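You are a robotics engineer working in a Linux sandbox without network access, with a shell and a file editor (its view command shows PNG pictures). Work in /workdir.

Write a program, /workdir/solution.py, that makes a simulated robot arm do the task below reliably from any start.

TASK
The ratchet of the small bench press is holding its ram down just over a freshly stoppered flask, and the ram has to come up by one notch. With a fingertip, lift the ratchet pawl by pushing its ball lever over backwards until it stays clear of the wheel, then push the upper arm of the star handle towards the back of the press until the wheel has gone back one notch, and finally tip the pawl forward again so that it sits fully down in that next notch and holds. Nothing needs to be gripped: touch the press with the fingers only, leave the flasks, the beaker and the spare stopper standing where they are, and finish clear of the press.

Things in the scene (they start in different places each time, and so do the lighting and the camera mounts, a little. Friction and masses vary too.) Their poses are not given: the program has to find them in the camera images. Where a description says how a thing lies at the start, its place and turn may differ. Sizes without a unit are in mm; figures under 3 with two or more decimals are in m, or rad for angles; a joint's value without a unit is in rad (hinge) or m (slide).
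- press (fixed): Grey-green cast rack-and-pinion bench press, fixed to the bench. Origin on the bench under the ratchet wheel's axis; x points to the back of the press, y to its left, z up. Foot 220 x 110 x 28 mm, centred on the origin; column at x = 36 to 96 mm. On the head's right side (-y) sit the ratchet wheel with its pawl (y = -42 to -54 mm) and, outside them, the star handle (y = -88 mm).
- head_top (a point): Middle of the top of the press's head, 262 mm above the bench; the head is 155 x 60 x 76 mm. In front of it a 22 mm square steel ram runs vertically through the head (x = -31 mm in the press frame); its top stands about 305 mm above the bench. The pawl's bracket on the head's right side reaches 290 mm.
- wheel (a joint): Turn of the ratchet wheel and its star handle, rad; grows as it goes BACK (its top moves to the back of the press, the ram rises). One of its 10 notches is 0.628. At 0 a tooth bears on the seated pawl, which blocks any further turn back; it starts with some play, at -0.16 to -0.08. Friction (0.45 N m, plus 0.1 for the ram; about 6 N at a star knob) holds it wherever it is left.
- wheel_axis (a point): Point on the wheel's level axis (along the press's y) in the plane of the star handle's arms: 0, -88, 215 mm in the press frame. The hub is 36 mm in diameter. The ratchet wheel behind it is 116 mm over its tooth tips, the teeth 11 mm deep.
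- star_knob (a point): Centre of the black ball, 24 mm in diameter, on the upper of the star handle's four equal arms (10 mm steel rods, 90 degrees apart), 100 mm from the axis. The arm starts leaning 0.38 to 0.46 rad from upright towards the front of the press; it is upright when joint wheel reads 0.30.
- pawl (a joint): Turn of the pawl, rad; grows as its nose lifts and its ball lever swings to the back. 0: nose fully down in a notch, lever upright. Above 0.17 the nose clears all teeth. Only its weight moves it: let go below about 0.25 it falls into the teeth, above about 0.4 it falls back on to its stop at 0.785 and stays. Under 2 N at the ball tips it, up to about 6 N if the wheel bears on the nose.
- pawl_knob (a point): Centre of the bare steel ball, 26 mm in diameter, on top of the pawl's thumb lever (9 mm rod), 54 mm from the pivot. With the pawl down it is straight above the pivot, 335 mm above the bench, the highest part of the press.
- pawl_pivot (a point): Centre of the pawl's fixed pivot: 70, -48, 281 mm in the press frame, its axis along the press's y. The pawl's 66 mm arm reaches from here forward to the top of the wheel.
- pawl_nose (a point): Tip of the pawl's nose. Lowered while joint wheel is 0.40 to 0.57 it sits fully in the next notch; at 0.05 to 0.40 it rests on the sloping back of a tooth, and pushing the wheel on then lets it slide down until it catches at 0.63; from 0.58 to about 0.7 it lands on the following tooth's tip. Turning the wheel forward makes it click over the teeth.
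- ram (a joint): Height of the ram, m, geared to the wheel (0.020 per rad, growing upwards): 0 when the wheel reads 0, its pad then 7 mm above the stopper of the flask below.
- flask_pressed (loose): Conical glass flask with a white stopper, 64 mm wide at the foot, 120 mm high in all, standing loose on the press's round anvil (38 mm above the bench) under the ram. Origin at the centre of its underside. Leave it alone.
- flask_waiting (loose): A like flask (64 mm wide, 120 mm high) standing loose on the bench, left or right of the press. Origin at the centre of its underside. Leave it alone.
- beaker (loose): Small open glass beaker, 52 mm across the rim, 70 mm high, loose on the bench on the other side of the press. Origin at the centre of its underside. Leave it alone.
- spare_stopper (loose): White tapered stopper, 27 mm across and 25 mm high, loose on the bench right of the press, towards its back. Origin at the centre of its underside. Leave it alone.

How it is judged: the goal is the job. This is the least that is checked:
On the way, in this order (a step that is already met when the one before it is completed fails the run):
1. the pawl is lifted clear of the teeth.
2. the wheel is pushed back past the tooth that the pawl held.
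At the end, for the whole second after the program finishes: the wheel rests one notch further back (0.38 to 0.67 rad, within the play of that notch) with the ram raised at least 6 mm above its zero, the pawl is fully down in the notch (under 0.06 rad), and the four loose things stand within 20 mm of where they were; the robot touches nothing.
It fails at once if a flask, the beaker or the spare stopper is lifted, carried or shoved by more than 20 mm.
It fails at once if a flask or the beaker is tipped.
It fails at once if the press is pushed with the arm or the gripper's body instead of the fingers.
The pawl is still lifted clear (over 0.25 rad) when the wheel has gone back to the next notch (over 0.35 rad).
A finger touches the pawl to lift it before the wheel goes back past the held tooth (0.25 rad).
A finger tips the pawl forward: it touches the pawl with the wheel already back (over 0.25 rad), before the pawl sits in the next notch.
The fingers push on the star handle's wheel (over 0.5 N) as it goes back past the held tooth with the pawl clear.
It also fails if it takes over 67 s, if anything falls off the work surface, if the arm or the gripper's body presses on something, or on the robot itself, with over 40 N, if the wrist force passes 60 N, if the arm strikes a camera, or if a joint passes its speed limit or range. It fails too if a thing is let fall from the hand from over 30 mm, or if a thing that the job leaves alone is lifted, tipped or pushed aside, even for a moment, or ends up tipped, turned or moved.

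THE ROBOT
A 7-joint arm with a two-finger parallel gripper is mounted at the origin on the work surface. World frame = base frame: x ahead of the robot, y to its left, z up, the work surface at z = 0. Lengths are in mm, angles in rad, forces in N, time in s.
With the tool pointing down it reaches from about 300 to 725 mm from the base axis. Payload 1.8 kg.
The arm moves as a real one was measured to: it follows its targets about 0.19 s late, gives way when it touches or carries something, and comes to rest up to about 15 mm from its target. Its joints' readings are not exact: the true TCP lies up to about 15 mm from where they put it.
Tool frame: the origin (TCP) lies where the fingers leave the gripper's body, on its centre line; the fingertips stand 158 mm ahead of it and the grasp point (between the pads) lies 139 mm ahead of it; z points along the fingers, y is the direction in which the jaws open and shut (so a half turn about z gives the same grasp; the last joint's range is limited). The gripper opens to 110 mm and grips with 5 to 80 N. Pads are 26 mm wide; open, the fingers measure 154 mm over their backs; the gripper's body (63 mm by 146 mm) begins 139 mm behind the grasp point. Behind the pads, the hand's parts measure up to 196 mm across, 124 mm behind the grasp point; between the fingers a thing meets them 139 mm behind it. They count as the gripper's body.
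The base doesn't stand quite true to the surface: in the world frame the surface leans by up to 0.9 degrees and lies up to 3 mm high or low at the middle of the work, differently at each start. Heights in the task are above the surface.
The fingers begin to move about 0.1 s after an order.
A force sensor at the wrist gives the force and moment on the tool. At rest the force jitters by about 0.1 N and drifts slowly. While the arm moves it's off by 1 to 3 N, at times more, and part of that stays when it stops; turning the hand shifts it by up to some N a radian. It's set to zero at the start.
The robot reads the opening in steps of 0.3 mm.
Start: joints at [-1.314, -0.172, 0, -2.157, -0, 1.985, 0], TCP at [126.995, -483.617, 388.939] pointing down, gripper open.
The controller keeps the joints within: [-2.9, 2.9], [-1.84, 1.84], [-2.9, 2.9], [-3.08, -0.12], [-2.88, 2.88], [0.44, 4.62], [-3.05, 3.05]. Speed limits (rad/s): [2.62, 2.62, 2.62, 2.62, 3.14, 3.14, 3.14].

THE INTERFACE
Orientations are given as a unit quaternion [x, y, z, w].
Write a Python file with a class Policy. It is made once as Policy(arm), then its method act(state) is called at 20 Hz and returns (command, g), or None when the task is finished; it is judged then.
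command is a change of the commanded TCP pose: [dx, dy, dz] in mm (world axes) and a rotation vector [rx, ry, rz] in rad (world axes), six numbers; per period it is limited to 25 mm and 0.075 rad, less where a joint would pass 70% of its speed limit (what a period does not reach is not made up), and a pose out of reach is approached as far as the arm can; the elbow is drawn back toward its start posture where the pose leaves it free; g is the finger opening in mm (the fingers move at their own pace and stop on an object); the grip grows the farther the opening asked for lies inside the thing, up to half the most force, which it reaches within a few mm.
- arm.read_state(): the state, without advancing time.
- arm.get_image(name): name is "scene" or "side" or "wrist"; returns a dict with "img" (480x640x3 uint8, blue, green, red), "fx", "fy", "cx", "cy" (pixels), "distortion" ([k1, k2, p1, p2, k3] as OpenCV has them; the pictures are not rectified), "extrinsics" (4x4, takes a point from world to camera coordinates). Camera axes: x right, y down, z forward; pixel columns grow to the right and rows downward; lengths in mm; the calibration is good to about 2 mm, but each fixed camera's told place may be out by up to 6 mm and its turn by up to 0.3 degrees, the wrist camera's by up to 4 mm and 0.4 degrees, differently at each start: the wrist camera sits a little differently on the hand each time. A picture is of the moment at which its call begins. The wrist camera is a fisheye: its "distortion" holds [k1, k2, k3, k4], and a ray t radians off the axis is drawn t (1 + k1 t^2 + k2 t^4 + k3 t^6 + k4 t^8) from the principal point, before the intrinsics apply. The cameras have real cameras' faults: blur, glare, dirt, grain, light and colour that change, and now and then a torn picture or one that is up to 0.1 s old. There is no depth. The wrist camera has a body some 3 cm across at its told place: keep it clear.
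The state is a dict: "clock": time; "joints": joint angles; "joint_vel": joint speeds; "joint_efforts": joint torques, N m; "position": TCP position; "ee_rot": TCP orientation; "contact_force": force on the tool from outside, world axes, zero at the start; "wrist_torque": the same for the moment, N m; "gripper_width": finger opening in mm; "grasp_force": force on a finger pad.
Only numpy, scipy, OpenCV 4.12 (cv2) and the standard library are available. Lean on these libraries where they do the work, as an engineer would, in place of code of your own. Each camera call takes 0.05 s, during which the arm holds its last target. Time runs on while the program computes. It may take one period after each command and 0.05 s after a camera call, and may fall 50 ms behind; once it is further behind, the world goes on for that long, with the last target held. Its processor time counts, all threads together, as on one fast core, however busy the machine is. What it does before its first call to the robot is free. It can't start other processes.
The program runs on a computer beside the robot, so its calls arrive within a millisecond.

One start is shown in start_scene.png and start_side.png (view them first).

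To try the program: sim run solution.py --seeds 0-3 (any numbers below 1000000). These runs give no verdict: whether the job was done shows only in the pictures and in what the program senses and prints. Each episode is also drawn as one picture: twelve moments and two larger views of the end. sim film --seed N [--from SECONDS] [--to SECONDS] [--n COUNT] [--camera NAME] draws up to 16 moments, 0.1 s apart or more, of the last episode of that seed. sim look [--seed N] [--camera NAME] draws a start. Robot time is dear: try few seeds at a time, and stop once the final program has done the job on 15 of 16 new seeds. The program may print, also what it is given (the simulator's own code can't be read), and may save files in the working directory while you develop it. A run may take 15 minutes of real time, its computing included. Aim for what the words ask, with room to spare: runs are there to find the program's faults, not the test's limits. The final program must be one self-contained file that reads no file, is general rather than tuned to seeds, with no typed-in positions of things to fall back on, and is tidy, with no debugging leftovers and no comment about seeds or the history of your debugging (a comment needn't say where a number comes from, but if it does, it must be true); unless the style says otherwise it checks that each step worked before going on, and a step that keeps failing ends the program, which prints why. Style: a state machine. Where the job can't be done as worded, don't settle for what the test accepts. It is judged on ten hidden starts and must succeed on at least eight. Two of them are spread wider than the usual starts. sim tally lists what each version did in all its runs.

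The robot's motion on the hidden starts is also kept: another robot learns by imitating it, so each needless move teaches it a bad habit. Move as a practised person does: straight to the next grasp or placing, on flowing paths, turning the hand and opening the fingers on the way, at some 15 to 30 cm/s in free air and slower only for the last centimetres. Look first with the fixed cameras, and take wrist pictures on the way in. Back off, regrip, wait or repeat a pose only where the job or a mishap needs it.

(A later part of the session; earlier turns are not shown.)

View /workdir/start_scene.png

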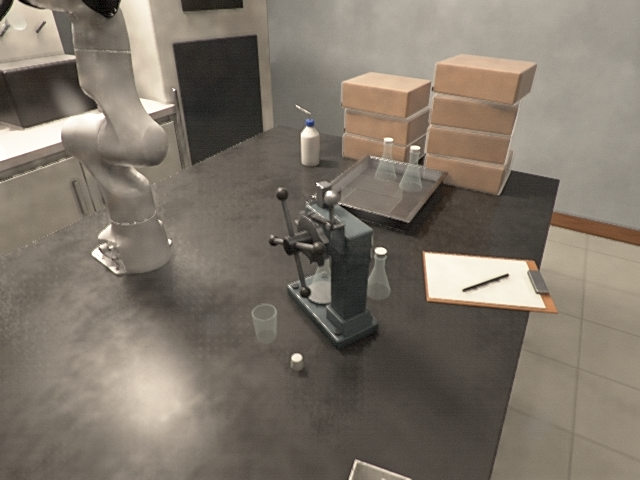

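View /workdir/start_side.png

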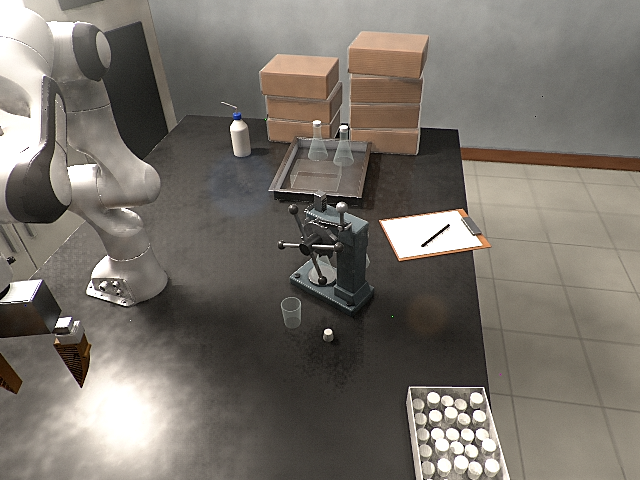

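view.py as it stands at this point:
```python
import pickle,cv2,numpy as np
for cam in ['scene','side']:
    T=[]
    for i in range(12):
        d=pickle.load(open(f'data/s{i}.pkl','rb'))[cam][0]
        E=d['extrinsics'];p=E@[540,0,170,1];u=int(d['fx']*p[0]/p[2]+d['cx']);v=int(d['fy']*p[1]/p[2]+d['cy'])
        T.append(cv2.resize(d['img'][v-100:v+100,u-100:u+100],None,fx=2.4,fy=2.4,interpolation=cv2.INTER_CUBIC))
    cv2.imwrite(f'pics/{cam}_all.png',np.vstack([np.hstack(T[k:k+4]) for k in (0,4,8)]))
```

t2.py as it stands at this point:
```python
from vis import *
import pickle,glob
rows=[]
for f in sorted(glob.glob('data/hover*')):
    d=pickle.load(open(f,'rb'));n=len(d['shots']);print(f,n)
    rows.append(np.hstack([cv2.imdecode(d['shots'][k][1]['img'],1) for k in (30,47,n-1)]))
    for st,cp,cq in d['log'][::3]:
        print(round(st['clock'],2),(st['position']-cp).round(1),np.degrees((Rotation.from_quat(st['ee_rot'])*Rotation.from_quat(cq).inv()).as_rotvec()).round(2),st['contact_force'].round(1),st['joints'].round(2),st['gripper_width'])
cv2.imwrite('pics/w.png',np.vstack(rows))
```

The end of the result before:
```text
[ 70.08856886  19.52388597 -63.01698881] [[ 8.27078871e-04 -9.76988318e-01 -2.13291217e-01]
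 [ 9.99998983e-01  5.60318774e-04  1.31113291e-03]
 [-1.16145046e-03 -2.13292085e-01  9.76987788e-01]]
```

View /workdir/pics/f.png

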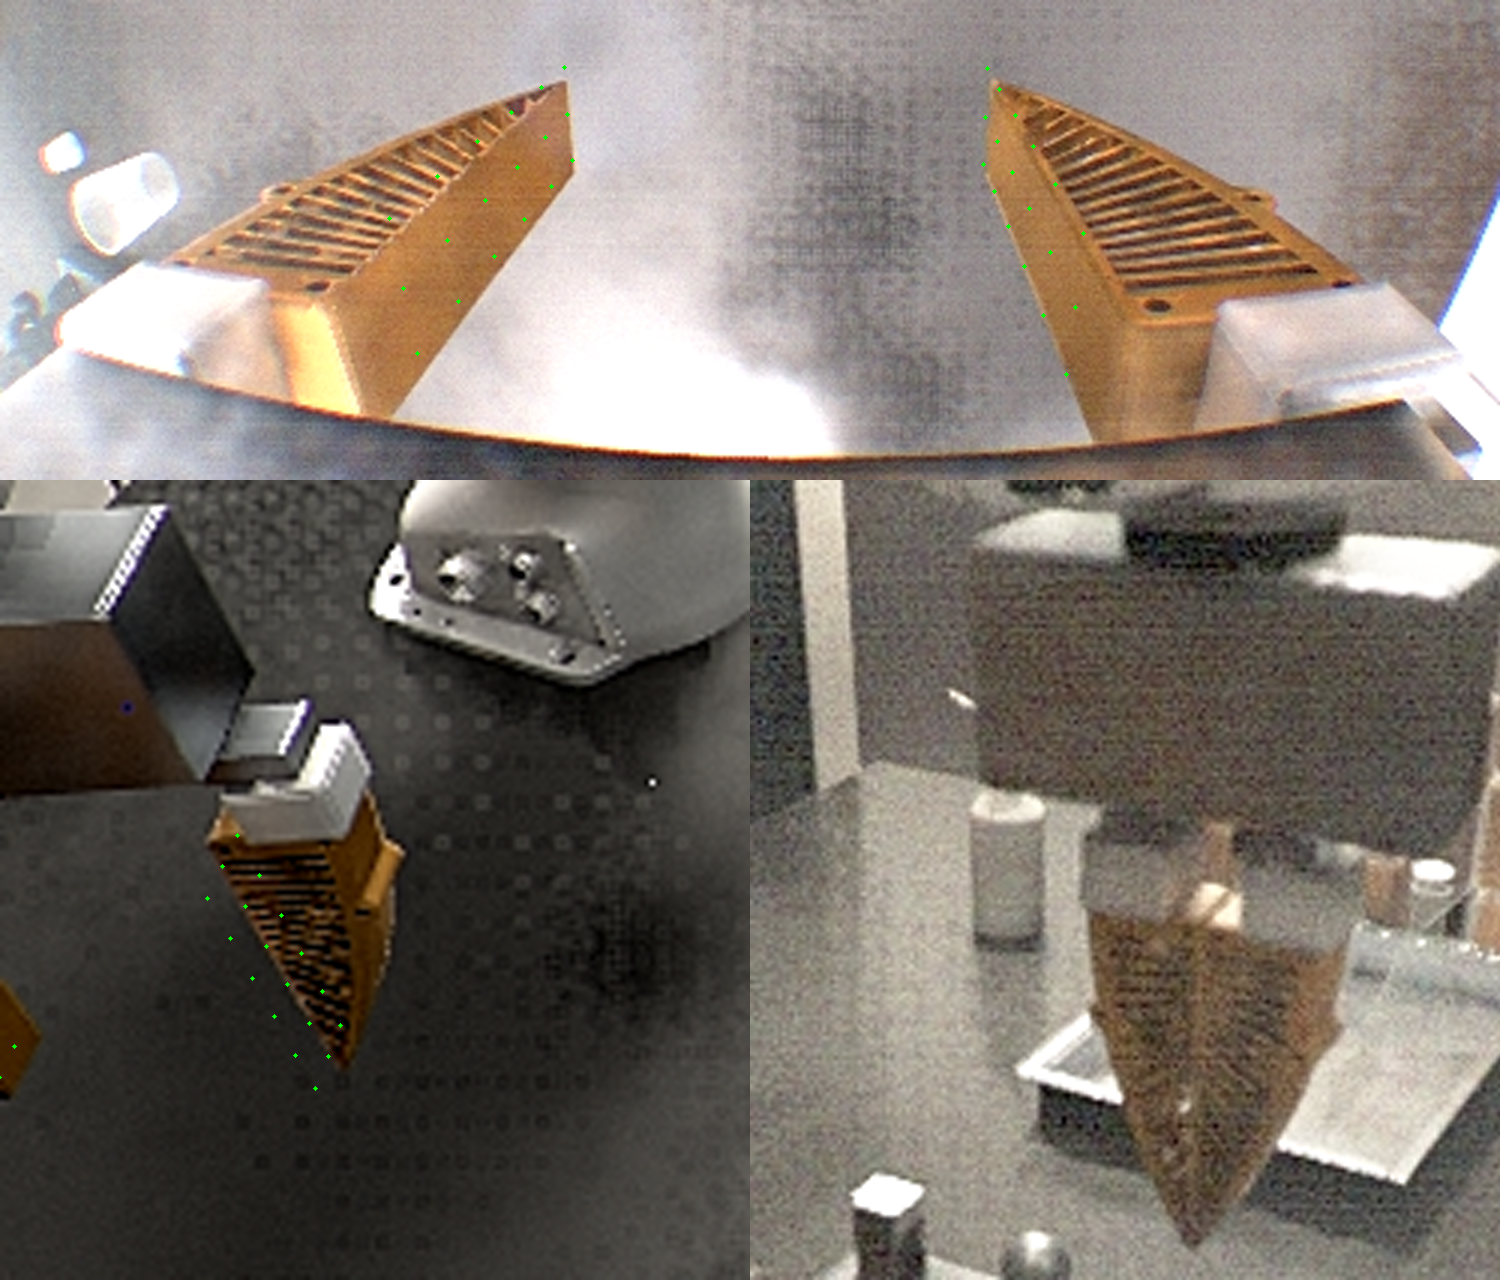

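```bash
cd /workdir; cat > solution.py <<'E'
"""Let the ram of a ratchet bench press up by one notch.

The press is found by matching an edge model of it to the two fixed cameras' pictures.
On the way in, the wrist camera fits the same model relative to the hand, which cancels
the arm's reading errors. Each of the three pushes is made with the flat side of the shut
fingertips, and its result is read from the fixed cameras before going on.

Units are mm, rad, s and N. Paths are those of the fingertip, in the press frame.
"""
from collections import deque
from enum import Enum, auto

import cv2
import numpy as np
from scipy import ndimage
from scipy.spatial.transform import Rotation, Slerp

cv2.setNumThreads(1)
EX, EY, EZ = np.eye(3)

# Hand
PERIOD = 0.05
MAX_STEP, MAX_TURN = 25.0, 0.075
FINGER_LENGTH = 158.0
FINGER_HALF_WIDTH = 13.0
FINGER_GAP = 3.0
UPRIGHT_REACH = 680.0       # farther from the base than this, the fingers lean outwards
REACH_PER_RAD = 400.0

# Motion
TRAVEL_SPEED, HOP_SPEED, NEAR_SPEED, PUSH_SPEED = 280.0, 180.0, 80.0, 50.0
ACCELERATION = 550.0
ARM_DELAY, ARM_SMOOTHING = 0.12, 0.10
CLEAR_HEIGHT = 368.0        # fingertip height that passes over every part of the press
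RUN_UP = 13.0               # gap between finger and ball where a push begins
FORCE_LIMIT = 22.0

# Job
WHEEL_START, WHEEL_GOAL, WHEEL_WINDOW = -0.12, 0.485, (0.425, 0.55)
PAWL_STOP = 0.785
PAWL_PUSHED_BACK, PAWL_PUSHED_FORWARD = 0.55, 0.11
PAWL_STAYS_UP, PAWL_SEATED = 0.45, 0.06
MAX_TRIES = 3
TIME_LIMIT = 60.0


def unit(v):
    return v / (np.linalg.norm(v, axis=-1, keepdims=True) + 1e-9)


def spoke(angle):
    """Direction in the press frame that leans backwards from upright by angle."""
    return np.array([np.sin(angle), 0.0, np.cos(angle)])


class Pose:
    """A frame's turn and place in the world."""

    def __init__(self, turn, place):
        self.turn, self.place = turn, np.asarray(place, float)

    def to_world(self, points):
        return self.turn.apply(points) + self.place

    def to_local(self, points):
        return self.turn.apply(points - self.place, inverse=True)

    def moved(self, shift, rotvec, centre):
        """This frame turned about the world point centre, then shifted."""
        turn = Rotation.from_rotvec(rotvec)
        return Pose(turn * self.turn, centre + turn.apply(self.place - centre) + shift)


# ---------------------------------------------------------------- model of the press

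class Lever:
    """A rod with a ball on its end that turns about the press's y axis."""

    def __init__(self, pivot, length, ball_radius, rod_radius, upright):
        self.pivot, self.length, self.upright = np.array(pivot, float), length, upright
        self.ball_radius, self.rod_radius = ball_radius, rod_radius

    def ball(self, angle):
        return self.pivot + self.length * spoke(angle - self.upright)


STAR = Lever((0, -88, 215), 100.0, 12.0, 5.0, 0.30)
PAWL = Lever((70, -48, 281), 54.0, 13.0, 4.5, 0.0)
WORK_CENTRE = np.array([40.0, -60.0, 315.0])

FOOT = np.array([(-110, -55, 0), (110, 55, 28)], float)
COLUMN = np.array([(36, -28, 28), (96, 28, 186)], float)
HEAD = np.array([(-59, -30, 186), (96, 30, 262)], float)
RAM = np.array([(-42, -11, 262), (-20, 11, 305)], float)
ANVIL = (np.array([-31.0, 0, 28]), np.array([-31.0, 0, 38]), 42.0)
HUB = (np.array([0.0, -54, 215]), np.array([0.0, -102, 215]), 18.0)
RATCHET = (np.array([0.0, -42, 215]), np.array([0.0, -54, 215]), 52.0)


def line_edge(a, b, step):
    """Points along a straight edge, each followed by the edge's direction (n x 6)."""
    count = max(int(np.linalg.norm(b - a) / step), 1)
    along = (np.arange(count)[:, None] + 0.5) / count
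    return np.hstack([a + along * (b - a), np.tile(unit(b - a), (count, 1))])


def circle_edge(centre, normal, radius, step):
    u = unit(np.cross(normal, (1.0, 0.1, 0.2)))
    v = np.cross(normal, u)
    angle = np.linspace(0, 2 * np.pi, int(2 * np.pi * radius / step), endpoint=False)[:, None]
    cos, sin = np.cos(angle), np.sin(angle)
    return np.hstack([centre + radius * (cos * u + sin * v), cos * v - sin * u])


def rod_edges(a, b, radius, eye, step):
    side = radius * unit(np.cross(b - a, eye - a))
    return [line_edge(a + side, b + side, step), line_edge(a - side, b - side, step)]


def box_edges(box, step, levels):
    """The upright edges of a box and its rims at the given levels (0 bottom, 1 top)."""
    ring = [(box[i, 0], box[j, 1]) for i, j in ((0, 0), (1, 0), (1, 1), (0, 1), (0, 0))]
    edges = []
    for a, b in zip(ring, ring[1:]):
        edges.append(line_edge(np.array([*a, box[0, 2]]), np.array([*a, box[1, 2]]), step))
        edges += [line_edge(np.array([*a, box[k, 2]]), np.array([*b, box[k, 2]]), step) for k in levels]
    return edges


def lever_balls(lever, angle):
    return [lever.ball(angle + k * np.pi / 2) for k in range(4 if lever is STAR else 1)]


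def lever_edges(lever, angle, eye, step):
    edges = []
    for ball in lever_balls(lever, angle):
        out = unit(ball - lever.pivot)
        edges += rod_edges(lever.pivot + 18 * out, ball - lever.ball_radius * out, lever.rod_radius, eye, step)
        edges.append(circle_edge(ball, unit(eye - ball), lever.ball_radius, step / 1.5))
    return np.vstack(edges)


def hidden(points, eye, boxes, rods, balls):
    """Which points have a solid between them and the eye. Solids are shrunk by a hair."""
    hair = 0.4
    rays = unit(eye - points) + 1e-9
    starts = points + rays
    spans = []
    for low, high in boxes:
        ends = np.array([low + hair - starts, high - hair - starts]) / rays
        spans.append((ends.min(0).max(1), ends.max(0).min(1)))
    for a, b, radius in rods:
        axis, rel = unit(b - a), starts - a
        height, climb = rel @ axis, rays @ axis
        qa = 1 - climb ** 2
        qb = (rel * rays).sum(1) - height * climb
        qc = (rel * rel).sum(1) - height ** 2 - (radius - hair) ** 2
        root = np.sqrt(np.maximum(qb ** 2 - qa * qc, 0))
        caps = np.array([hair - height, np.linalg.norm(b - a) - hair - height]) / climb
        spans.append((np.maximum((-qb - root) / qa, caps.min(0)), np.minimum((root - qb) / qa, caps.max(0))))
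    for centre, radius in balls:
        rel = centre - starts
        middle = (rel * rays).sum(1)
        root = np.sqrt(np.maximum(middle ** 2 - (rel * rel).sum(1) + (radius - hair) ** 2, 0))
        spans.append((middle - root, middle + root))
    return np.any([far > np.maximum(near, 0) for near, far in spans], axis=0)


def press_edges(eye, wheel, pawl, step):
    """The press's edges that are seen from eye, and for each the lever it belongs to.

    The second result has a column for the star handle and one for the pawl.
    """
    ram = RAM + [(0, 0, 0), (0, 0, 20 * wheel)]
    body = (box_edges(FOOT, step, (0, 1)) + box_edges(COLUMN, step, ())
            + box_edges(HEAD, step, (1,)) + box_edges(ram, step, (1,)))
    for a, b, radius in (ANVIL, HUB):
        body += rod_edges(a, b, radius, eye, step) + [circle_edge(b, unit(b - a), radius, step)]
    groups, rods, balls = [np.vstack(body)], [ANVIL, HUB, RATCHET], []
    for lever, angle in ((STAR, wheel), (PAWL, pawl)):
        groups.append(lever_edges(lever, angle, eye, step))
        for ball in lever_balls(lever, angle):
            rods.append((lever.pivot, ball, lever.rod_radius))
            balls.append((ball, lever.ball_radius))
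    edges = np.vstack(groups)
    owner = np.repeat([(0, 0), (1, 0), (0, 1)], [len(g) for g in groups], axis=0)
    seen = ~hidden(edges[:, :3], eye, (FOOT, COLUMN, HEAD, ram), rods, balls)
    return edges[seen], owner[seen]


# ---------------------------------------------------------------- vision

def edge_field(image):
    """Per pixel, the edge direction as a double-angle vector, evened out for contrast and grain."""
    tones = np.sqrt(cv2.GaussianBlur(image.astype(np.float32), (0, 0), 0.9) + 4)
    tones = cv2.transform(tones, np.array([(0.33, 0.34, 0.33), (-0.3, 0.0, 0.3)], np.float32))
    gx, gy = cv2.Sobel(tones, -1, 1, 0), cv2.Sobel(tones, -1, 0, 1)
    xx, yy, xy = (p[..., 0] + p[..., 1] for p in (gx * gx, gy * gy, gx * gy))
    energy = xx + yy
    grain = float(np.median(energy[::6, ::6]))
    weight = 1 / (energy + 0.5 * cv2.blur(energy, (11, 11)) + 6 * grain + 1e-3)
    return cv2.merge([(xx - yy) * weight, 2 * xy * weight])


def double_angle(normals):
    x, y = normals.T
    return np.column_stack([x * x - y * y, 2 * x * y]).astype(np.float32)


def sample(field, pixels, normals):
    """How well the picture shows an edge with each normal at the pixels (m x n x 2)."""
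    found = cv2.remap(field, pixels.astype(np.float32), None, cv2.INTER_LINEAR)
    return np.einsum("mnk,nk->mn", found, double_angle(normals))


class View:
    """One picture with its calibration."""

    def __init__(self, shot, fisheye=False):
        self.fisheye = fisheye
        self.matrix = np.array([(shot["fx"], 0, shot["cx"]), (0, shot["fy"], shot["cy"]), (0, 0, 1.0)])
        self.distortion = np.asarray(shot["distortion"], float)
        extrinsics = np.asarray(shot["extrinsics"], float)
        self.turn = extrinsics[:3, :3]
        self.eye = -self.turn.T @ extrinsics[:3, 3]
        self.field = edge_field(shot["img"])

    def project(self, points):
        lens = cv2.fisheye if self.fisheye else cv2
        rays = ((points - self.eye) @ self.turn.T).reshape(-1, 1, 3)
        return lens.projectPoints(rays, np.zeros(3), np.zeros(3), self.matrix, self.distortion)[0][:, 0]

    def draw(self, pose, edges):
        """The pixels of edges given in a frame, and their normals in the picture."""
        pixels = self.project(pose.to_world(edges[:, :3]))
        along = unit(self.project(pose.to_world(edges[:, :3] + edges[:, 3:])) - pixels)
        return pixels, along[:, ::-1] * (1, -1)

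    def match(self, pose, edges):
        pixels, normals = self.draw(pose, edges)
        return sample(self.field, pixels[None], normals).mean()

    def mask_hand(self, hand):
        """Blank out the shut fingers and the gripper's body; returns the mask of what is left."""
        mask = np.ones(self.field.shape[:2], np.uint8)
        fingers = [(x, s * y, z) for x in (-15, 15) for s in (-1, 1) for y, z in ((6, 161), (44, 85), (52, 30))]
        body = [(x, y, z) for x in (-32, 36) for y in np.linspace(-80, 80, 5) for z in (-10, 12)]
        for corners in (fingers, body):
            outline = cv2.convexHull(self.project(hand.to_world(corners)).astype(np.int32))
            cv2.fillConvexPoly(mask, outline, 0)
        self.field *= mask[..., None]
        return mask

    def align(self, pose, edges, centre, spread, joints=(), reach=5.0):
        """Robust least-squares step that brings edges on to those in the picture.

        Returns a shift, a rotation vector about centre and one change for each of the
        joints, which are given as the points' motion per rad. spread is their prior spread.
        """
        points = pose.to_world(edges[:, :3])
        pixels, normals = self.draw(pose, edges)
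        pull = np.column_stack([((self.project(points + e) - pixels) * normals).sum(1) for e in np.eye(3)])
        slopes = np.column_stack([pull, np.cross(points - centre, pull)]
                                 + [(pose.turn.apply(j) * pull).sum(1) for j in joints])
        offsets = np.arange(-reach, reach + 0.1, 0.25)[:, None]
        strength = ndimage.gaussian_filter1d(sample(self.field, pixels + offsets[..., None] * normals, normals),
                                             2.0, axis=0)
        peaks = np.zeros_like(strength)
        peaks[1:-1] = np.maximum(strength[1:-1], 0) * (
            (strength[1:-1] > strength[:-2]) & (strength[1:-1] >= strength[2:]))
        change = np.zeros(len(spread))
        for width in np.geomspace(0.6 * reach, 0.9, 8):
            votes = peaks * np.exp(-0.5 * ((offsets - slopes @ change) / width) ** 2)
            weighted = slopes.T * votes.max(0) * 0.5
            change = np.linalg.solve(weighted @ slopes + np.diag(np.power(spread, -2.0)),
                                     weighted @ offsets[votes.argmax(0), 0])
        return change


def search_scores(view, field, places, yaw):
    """Match of the press, turned by yaw, at each of the places, in an undistorted edge field."""
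    pose = Pose(Rotation.from_rotvec(yaw * EZ), places.mean(0))
    edges, _ = press_edges(pose.to_local(view.eye), WHEEL_START, 0.0, 16.0)
    camera = view.matrix @ view.turn
    base = ((places - view.eye) @ camera.T).astype(np.float32)
    part = (pose.turn.apply(edges[:, :3]) @ camera.T).astype(np.float32)
    depth = base[:, 2:] + part[:, 2]
    found = cv2.remap(field, (base[:, :1] + part[:, 0]) / depth, (base[:, 1:2] + part[:, 1]) / depth,
                      cv2.INTER_NEAREST)
    return found.reshape(len(places), -1) @ double_angle(view.draw(pose, edges)[1]).ravel() / len(edges)


def search_press(views):
    """Search the bench ahead of the robot for the press, back turned away. Returns pose and match."""
    xs, ys = np.arange(330.0, 760.0, 8.0), np.arange(-320.0, 400.0, 8.0)
    yaws = np.radians(np.arange(-77.0, 85.0, 7.0))
    places = np.stack(np.meshgrid(xs, ys, [0.0], indexing="ij"), -1).reshape(-1, 3)
    total = 0.0
    for view in views:
        field = cv2.GaussianBlur(cv2.undistort(view.field, view.matrix, view.distortion), (0, 0), 1.3)
        scores = np.reshape([search_scores(view, field, places, yaw) for yaw in yaws], (-1, len(xs), len(ys)))
        total = total + (scores + ndimage.maximum_filter(scores, (1, 3, 3))) / (2 * len(views))
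    k, i, j = np.unravel_index(total.argmax(), total.shape)
    return Pose(Rotation.from_rotvec(yaws[k] * EZ), (xs[i], ys[j], 0.0)), total.max()


def fit_press(view, pose, wheel, pawl, spread, passes=2):
    """Refine the press's pose and joints in one view. Returns them and the match."""
    for _ in range(passes):
        edges, owner = press_edges(pose.to_local(view.eye), wheel, pawl, 5.0)
        joints = [np.cross(EY, edges[:, :3] - lever.pivot) * owner[:, k:k + 1]
                  for k, lever in enumerate((STAR, PAWL))]
        centre = pose.to_world(WORK_CENTRE)
        change = view.align(pose, edges, centre, spread, joints)
        pose, wheel, pawl = pose.moved(change[:3], change[3:6], centre), wheel + change[6], pawl + change[7]
    return pose, wheel, pawl


def read_lever(views, poses, lever, angles):
    """The angle at which a lever matches the fixed views best, and that match."""
    scores = 0.0
    for view, pose in zip(views, poses):
        eye = pose.to_local(view.eye)
        edges = [lever_edges(lever, angle, eye, 7.0 if lever is STAR else 3.0) for angle in angles]
        pixels, normals = view.draw(pose, np.vstack(edges))
        scores = scores + sample(view.field, pixels[None], normals).reshape(len(angles), -1).mean(1) / len(views)
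    scores = ndimage.gaussian_filter1d(scores, 1.0)
    return angles[scores.argmax()], scores.max()


def wrist_camera_offset(view, hand, opening):
    """How far the wrist camera sits from its told place (tool frame), from the open pads' outline."""
    edges = []
    for y in (-opening / 2, opening / 2):
        corners = [np.array([s * FINGER_HALF_WIDTH, y, z])
                   for s, z in ((1, 90.0), (1, FINGER_LENGTH), (-1, FINGER_LENGTH), (-1, 90.0))]
        edges += [line_edge(a, b, step) for a, b, step in zip(corners, corners[1:], (2.0, 0.7, 2.0))]
    edges, seen = np.vstack(edges), hand
    for reach in (12.0, 4.0):
        change = view.align(seen, edges, view.eye, [3.0] * 3 + [0.004] * 3, reach=reach)
        seen = seen.moved(change[:3], change[3:], view.eye)
    tip = FINGER_LENGTH * EZ
    return tip - hand.to_local(seen.to_world(tip)), view.match(seen, edges)


def sight_press(view, hand, pose, wheel, pawl):
    """The press's pose from a wrist view, starting from a pose up to some 25 mm out, and its match."""
    mask = view.mask_hand(hand)
    edges, _ = press_edges(pose.to_local(view.eye), wheel, pawl, 7.0)
    pixels, normals = view.draw(pose, edges)
    free = cv2.remap(mask, pixels[None].astype(np.float32), None, cv2.INTER_NEAREST)[0] > 0
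    if free.mean() < 0.4:
        return pose, 0.0
    points = pose.to_world(edges[free, :3])
    pixels, normals = pixels[free], normals[free]
    flow = np.array([view.project(points + e) - pixels for e in np.eye(3)])
    across = np.arange(-24.0, 24.1, 2.0)
    shifts = np.stack(np.meshgrid(across, across, (-12.0, 0.0, 12.0)), -1).reshape(-1, 3)
    scores = sample(cv2.GaussianBlur(view.field, (0, 0), 1.2), pixels + np.tensordot(shifts, flow, 1), normals)
    pose = Pose(pose.turn, pose.place + shifts[scores.mean(1).argmax()])
    pose, wheel, pawl = fit_press(view, pose, wheel, pawl, [8.0] * 3 + [0.006, 0.006, 0.02, 0.01, 0.02])
    return pose, view.match(pose, press_edges(pose.to_local(view.eye), wheel, pawl, 7.0)[0]) / free.mean()
E
cat > t4.py <<'E'
from solution import *
import pickle,time,glob
np.set_printoptions(suppress=True,precision=2,linewidth=200)
offs=[]
for i in range(12):
    d=pickle.load(open(f'data/s{i}.pkl','rb'));st=d['st']
    t=time.process_time()
    V=[View(d[c][0]) for c in ('scene','side')];t1=time.process_time()
    pose,sc=search_press(V);t2=time.process_time()
    F=[fit_press(v,pose,WHEEL_START,0,[8,8,5,.006,.006,.05,.03,.001],3) for v in V];t3=time.process_time()
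    V2=[View(d[c][1]) for c in ('scene','side')];t4=time.process_time()
    w=read_lever(V2,[f[0] for f in F],STAR,np.arange(-.3,.9,.01));t5=time.process_time();p=read_lever(V2,[f[0] for f in F],PAWL,np.arange(-.1,.9,.01))
    hand=Pose(Rotation.from_quat(st['ee_rot']),st['position'])
    o=[wrist_camera_offset(View(d['wrist'][k],True),hand,st['gripper_width']) for k in (0,1)];offs.append(o[0][0])
    print(i,round(sc,2),*[np.r_[f[0].to_world(WORK_CENTRE),np.degrees(f[0].turn.as_rotvec()),f[1]] for f in F],np.array(w),np.array(p),'\n    ',*[np.r_[q] for q in o],np.diff([t,t1,t2,t3,t4,t5]))
print(np.mean(offs,0),np.std(offs,0))
for f in sorted(glob.glob('data/hover*')):
    d=pickle.load(open(f,'rb'));print(f);pose=Pose(Rotation.from_rotvec(d['yaw']*EZ),d['o']);print(pose.to_world(WORK_CENTRE));tiles=[]
    for k in range(28,104,3):
        st,sh=d['shots'][k];sh['img']=cv2.imdecode(sh['img'],1);t=time.process_time()
        st=d['log'][k+1][0]
        v=View(sh,True);hand=Pose(Rotation.from_quat(st['ee_rot']),st['position'])
        q,m=sight_press(v,hand,pose,-.12,0)
        print(k,q.to_world(WORK_CENTRE),np.degrees(q.turn.as_rotvec()),round(m,2),round(time.process_time()-t,3))
        if m>.25:pose=q
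        if k in(46,73,103):
            im=cv2.resize(np.uint8(255*(sh['img'][150:360,190:510]/255.)**.6),None,fx=2,fy=2,interpolation=cv2.INTER_CUBIC)
            for p in (v.draw(q,press_edges(q.to_local(v.eye),-.12,0,5)[0])[0]-[190,150]+.5)*2-.5: cv2.circle(im,tuple(np.round(p).astype(int).tolist()),0,(0,255,0),-1)
            tiles.append(im)
    offs.append(np.hstack(tiles))
cv2.imwrite('pics/w.png',np.vstack(offs[12:]))
E
export OMP_NUM_THREADS=1 OPENBLAS_NUM_THREADS=1; python3 t4.py
```

View /workdir/pics/w.png

```text
0 0.28 [512.52 144.82 309.2   -0.93   0.27  40.49  -0.14] [519.06 142.04 307.18  -0.47   1.18  41.35  -0.14] [-0.14  0.35] [0.03 0.42] 
     [0.53 2.7  0.52 0.58] [0.54 2.64 0.33 0.59] [0.03 0.59 0.04 0.02 0.16]
1 0.29 [ 581.15 -129.06  316.29    0.42   -0.03    0.85   -0.11] [ 585.63 -129.21  311.72    0.4     0.33    0.52   -0.1 ] [-0.1   0.41] [-0.    0.38] 
     [ 2.09 -0.99  1.21  0.55] [ 2.16 -0.99  1.21  0.55] [0.02 0.52 0.05 0.02 0.15]
2 0.3 [545.03  -1.99 318.58   0.55  -0.46   6.38  -0.11] [546.7   12.17 307.93  -0.07  -0.53   6.99  -0.12] [-0.11  0.42] [-0.    0.31] 
     [ 3.85 -0.61 -0.91  0.72] [ 3.87 -0.61 -0.93  0.72] [0.02 0.53 0.04 0.02 0.16]
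3 0.24 [492.06 143.12 312.06   0.13   0.14 -17.25  -0.16] [493.07 143.52 315.84   0.23  -0.04 -17.09  -0.16] [-0.17  0.4 ] [-0.01  0.48] 
     [-3.74 -1.07 -1.4   0.57] [-3.74 -1.06 -1.49  0.56] [0.02 0.55 0.05 0.02 0.19]
4 0.29 [ 631.19 -173.3   315.44    0.25   -1.11   -8.45   -0.16] [ 632.45 -164.69  305.85   -0.52   -0.88   -8.37   -0.16] [-0.16  0.44] [-0.    0.51] 
     [0.64 0.32 1.5  0.74] [0.65 0.31 1.52 0.74] [0.02 0.69 0.05 0.02 0.19]
5 0.2 [648.71   5.22 313.54  -0.68   0.77 -30.39  -0.12] [652.31   4.54 308.61  -0.81   0.97 -30.46  -0.12] [-0.12  0.31] [-0.01  0.42] 
     [ 0.26 -0.1  -3.    0.75] [ 0.24 -0.1  -3.02  0.75] [0.02 0.64 0.05 0.02 0.19]
6 0.2 [600.93 -80.56 314.51  -0.56   0.5  -21.61  -0.09] [605.45 -74.58 311.42  -0.81   0.72 -21.81  -0.09] [-0.09  0.37] [-0.01  0.51] 
     [ 1.61 -1.33  3.26  0.68] [ 1.63 -1.31  3.41  0.68] [0.02 0.62 0.05 0.02 0.19]
7 0.26 [651.7   63.6  309.64  -0.47   0.66  45.54  -0.12] [653.43  67.6  302.96  -0.56   0.9   45.38  -0.1 ] [-0.11  0.35] [0.02 0.4 ] 
     [-0.42 -1.66  0.4   0.49] [-0.48 -1.71  0.44  0.5 ] [0.02 0.6  0.05 0.02 0.17]
8 0.23 [532.75 155.4  310.42  -0.56   0.08  12.99  -0.09] [528.23 148.68 313.43  -0.67   0.82  11.98  -0.11] [-0.1   0.34] [-0.    0.37] 
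     [1.12 1.09 0.8  0.66] [1.12 1.1  0.79 0.66] [0.02 0.59 0.05 0.02 0.18]
9 0.27 [644.29 111.96 319.28  -0.09   0.02  -9.62  -0.14] [640.33 115.65 317.59  -0.38  -0.13 -10.4   -0.14] [-0.14  0.38] [-0.02  0.43] 
     [1.45 1.04 0.35 0.71] [1.45 1.04 0.34 0.71] [0.02 0.67 0.05 0.02 0.19]
10 0.25 [ 669.28 -161.95  311.68    0.18    0.55    3.92   -0.13] [ 667.62 -157.81  312.13   -0.04    0.67    3.67   -0.13] [-0.13  0.43] [-0.01  0.38] 
     [ 1.98  2.57 -1.74  0.64] [ 2.01  2.58 -1.72  0.65] [0.02 0.62 0.05 0.02 0.18]
11 0.25 [559.79  45.64 306.24  -0.81   0.06 -27.19  -0.16] [568.49  40.1  317.98  -0.91  -0.14 -27.62  -0.15] [-0.15  0.41] [-0.    0.35] 
     [ 3.95 -1.78 -2.1   0.62] [ 3.96 -1.79 -2.26  0.61] [0.02 0.62 0.05 0.02 0.18]
[ 1.11  0.02 -0.09] [1.93 1.48 1.7 ]
data/hover_448.pkl
[517.87 135.18 315.  ]
28 [523.2  126.17 320.76] [-0.3   0.04 40.65] 0.42 0.043
31 [525.83 129.76 320.9 ] [-0.59 -0.04 40.55] 0.37 0.046
34 [525.68 129.69 320.91] [-0.84 -0.54 39.8 ] 0.38 0.053
37 [526.44 130.67 320.12] [-0.31 -0.44 40.5 ] 0.35 0.048
40 [527.46 131.05 320.61] [-0.17 -0.34 40.17] 0.39 0.052
43 [527.44 131.19 319.92] [-0.15 -0.36 40.24] 0.39 0.047
46 [527.34 131.32 319.17] [-0.2  -0.35 40.27] 0.38 0.049
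49 [527.46 131.12 320.1 ] [-0.16 -0.39 40.13] 0.37 0.05
52 [527.54 131.29 319.34] [-0.11 -0.32 40.33] 0.37 0.045
55 [527.44 131.07 320.01] [-0.34 -0.46 40.09] 0.33 0.045
58 [527.56 131.39 317.99] [-0.59 -0.35 39.96] 0.35 0.043
61 [526.57 131.15 317.69] [-0.43 -0.46 40.66] 0.42 0.043
64 [526.03 131.25 316.74] [-0.37 -0.53 41.07] 0.44 0.043
67 [526.84 130.48 318.12] [-0.13 -0.34 41.07] 0.46 0.043
70 [526.1  130.65 317.51] [-0.21 -0.48 41.03] 0.43 0.041
73 [526.1  130.14 319.35] [-0.18 -0.5  40.93] 0.44 0.043
76 [526.17 130.18 318.85] [-0.14 -0.5  40.97] 0.43 0.047
79 [525.86 129.87 320.05] [-0.11 -0.56 40.81] 0.43 0.042
82 [526.63 130.35 318.81] [-0.14 -0.44 40.67] 0.44 0.037
85 [526.46 131.82 316.45] [-0.44 -0.46 40.87] 0.4 0.039
88 [527.36 131.82 317.88] [-0.69 -0.48 40.21] 0.29 0.038
91 [527.26 133.4  325.56] [-1.16 -1.11 40.21] 0.36 0.039
94 [528.14 133.39 326.75] [ 0.01 -1.06 40.15] 0.35 0.046
97 [528.13 133.86 326.5 ] [ 0.12 -1.15 40.24] 0.35 0.043
100 [528.55 133.95 327.15] [ 0.19 -1.07 40.14] 0.35 0.044
103 [528.28 133.79 326.5 ] [ 0.14 -1.12 40.04] 0.35 0.047
data/hover_476.pkl
[495.5  139.58 315.  ]
28 [495.5  139.58 315.  ] [ -0.  -0. -18.] 0.0 0.014
31 [495.5  139.58 315.  ] [ -0.  -0. -18.] 0.0 0.014
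34 [503.32 129.89 312.03] [ -0.18  -0.83 -18.42] 0.37 0.041
37 [501.96 129.2  314.17] [ -0.43  -1.09 -18.56] 0.3 0.041
40 [502.55 130.37 314.84] [ -1.38  -0.87 -19.14] 0.31 0.044
43 [503.4  130.83 313.31] [ -2.03  -0.57 -19.23] 0.29 0.043
46 [504.61 132.3  312.02] [ -2.63  -0.33 -19.36] 0.27 0.041
49 [504.46 134.09 313.33] [ -3.53  -0.31 -19.46] 0.28 0.039
52 [504.42 134.03 312.68] [ -3.83  -0.29 -19.54] 0.24 0.04
55 [504.21 134.52 313.88] [ -3.81  -0.36 -19.63] 0.26 0.042
58 [503.2  134.34 316.26] [ -3.91  -0.55 -19.56] 0.24 0.041
61 [507.31 135.34 311.65] [ -3.93   0.13 -19.81] 0.26 0.044
64 [507.54 136.15 312.78] [ -3.24  -0.04 -18.97] 0.21 0.04
67 [507.57 133.74 313.17] [ -3.66   0.17 -19.68] 0.23 0.039
70 [508.12 133.28 312.63] [ -3.05   0.02 -19.33] 0.22 0.039
73 [508.03 133.52 313.07] [ -3.23   0.13 -19.43] 0.22 0.04
76 [508.11 134.89 312.46] [ -2.83  -0.01 -18.72] 0.19 0.04
79 [508.21 133.39 312.87] [ -3.21   0.21 -19.41] 0.22 0.041
82 [507.97 133.87 312.58] [ -3.62   0.17 -19.55] 0.22 0.04
85 [508.55 134.63 310.51] [ -3.91   0.47 -19.78] 0.23 0.043
88 [505.69 133.62 309.81] [ -2.46  -0.34 -19.02] 0.31 0.047
91 [503.86 134.03 311.19] [ -2.26  -0.8  -18.62] 0.29 0.039
94 [503.03 131.47 323.28] [ -1.29  -0.8  -18.27] 0.3 0.041
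97 [502.87 132.7  322.24] [ -1.7   -1.15 -17.55] 0.32 0.048
100 [502.87 132.75 322.34] [ -1.93  -1.28 -17.43] 0.3 0.046
103 [503.24 133.   322.16] [ -2.08  -1.03 -17.36] 0.3 0.044
data/hover_546.pkl
[ 586. -131.  315.]
28 [ 586. -131.  315.] [0. 0. 0.] 0.0 0.019
31 [ 592.95 -140.75  315.6 ] [-0.26 -0.32  0.33] 0.46 0.041
34 [ 591.2  -140.77  318.72] [-0.69 -0.91  0.02] 0.46 0.053
37 [ 591.11 -141.38  320.08] [-0.29 -1.06  0.03] 0.39 0.045
40 [ 591.34 -141.52  320.39] [-0.23 -1.13  0.04] 0.42 0.041
43 [ 591.25 -141.6   320.94] [-0.12 -1.17 -0.01] 0.43 0.039
46 [ 591.16 -141.61  319.93] [-0.14 -1.15 -0.01] 0.43 0.04
49 [ 591.2  -141.57  320.01] [-0.19 -1.16 -0.04] 0.44 0.042
52 [ 591.41 -141.64  320.39] [-0.1  -1.13  0.01] 0.41 0.041
55 [ 591.2  -141.51  319.93] [-0.23 -1.17 -0.1 ] 0.39 0.041
58 [ 591.85 -141.1   318.89] [-0.76 -0.95 -0.39] 0.38 0.037
61 [ 592.02 -141.43  319.05] [-0.51 -0.86 -0.22] 0.45 0.039
64 [ 592.25 -141.76  318.36] [-0.24 -0.84  0.13] 0.47 0.038
67 [ 591.9  -142.18  319.88] [-0.19 -0.88  0.1 ] 0.47 0.039
70 [ 591.63 -142.42  319.81] [-0.11 -0.88  0.11] 0.43 0.04
73 [ 591.57 -142.51  320.64] [-0.1  -0.79  0.13] 0.46 0.039
76 [ 591.55 -142.51  320.68] [-0.16 -0.83  0.04] 0.43 0.038
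79 [ 591.77 -142.37  320.28] [-0.15 -0.85  0.02] 0.43 0.038
82 [ 591.56 -142.1   320.36] [-0.29 -0.91  0.01] 0.46 0.038
85 [ 591.36 -141.1   319.97] [-0.72 -0.88 -0.06] 0.45 0.042
88 [ 591.77 -141.05  321.68] [-0.74 -0.91 -0.51] 0.31 0.044
91 [ 591.61 -140.52  326.47] [-1.07 -0.79 -0.53] 0.32 0.043
94 [ 591.75 -140.91  326.5 ] [-0.18 -1.26 -0.51] 0.38 0.04
97 [ 592.92 -140.54  325.99] [-0.17 -0.84 -0.52] 0.39 0.047
100 [ 593.19 -140.52  326.41] [-0.1  -0.68 -0.24] 0.38 0.044
103 [ 593.27 -140.7   327.46] [-0.06 -0.7  -0.43] 0.38 0.046
```

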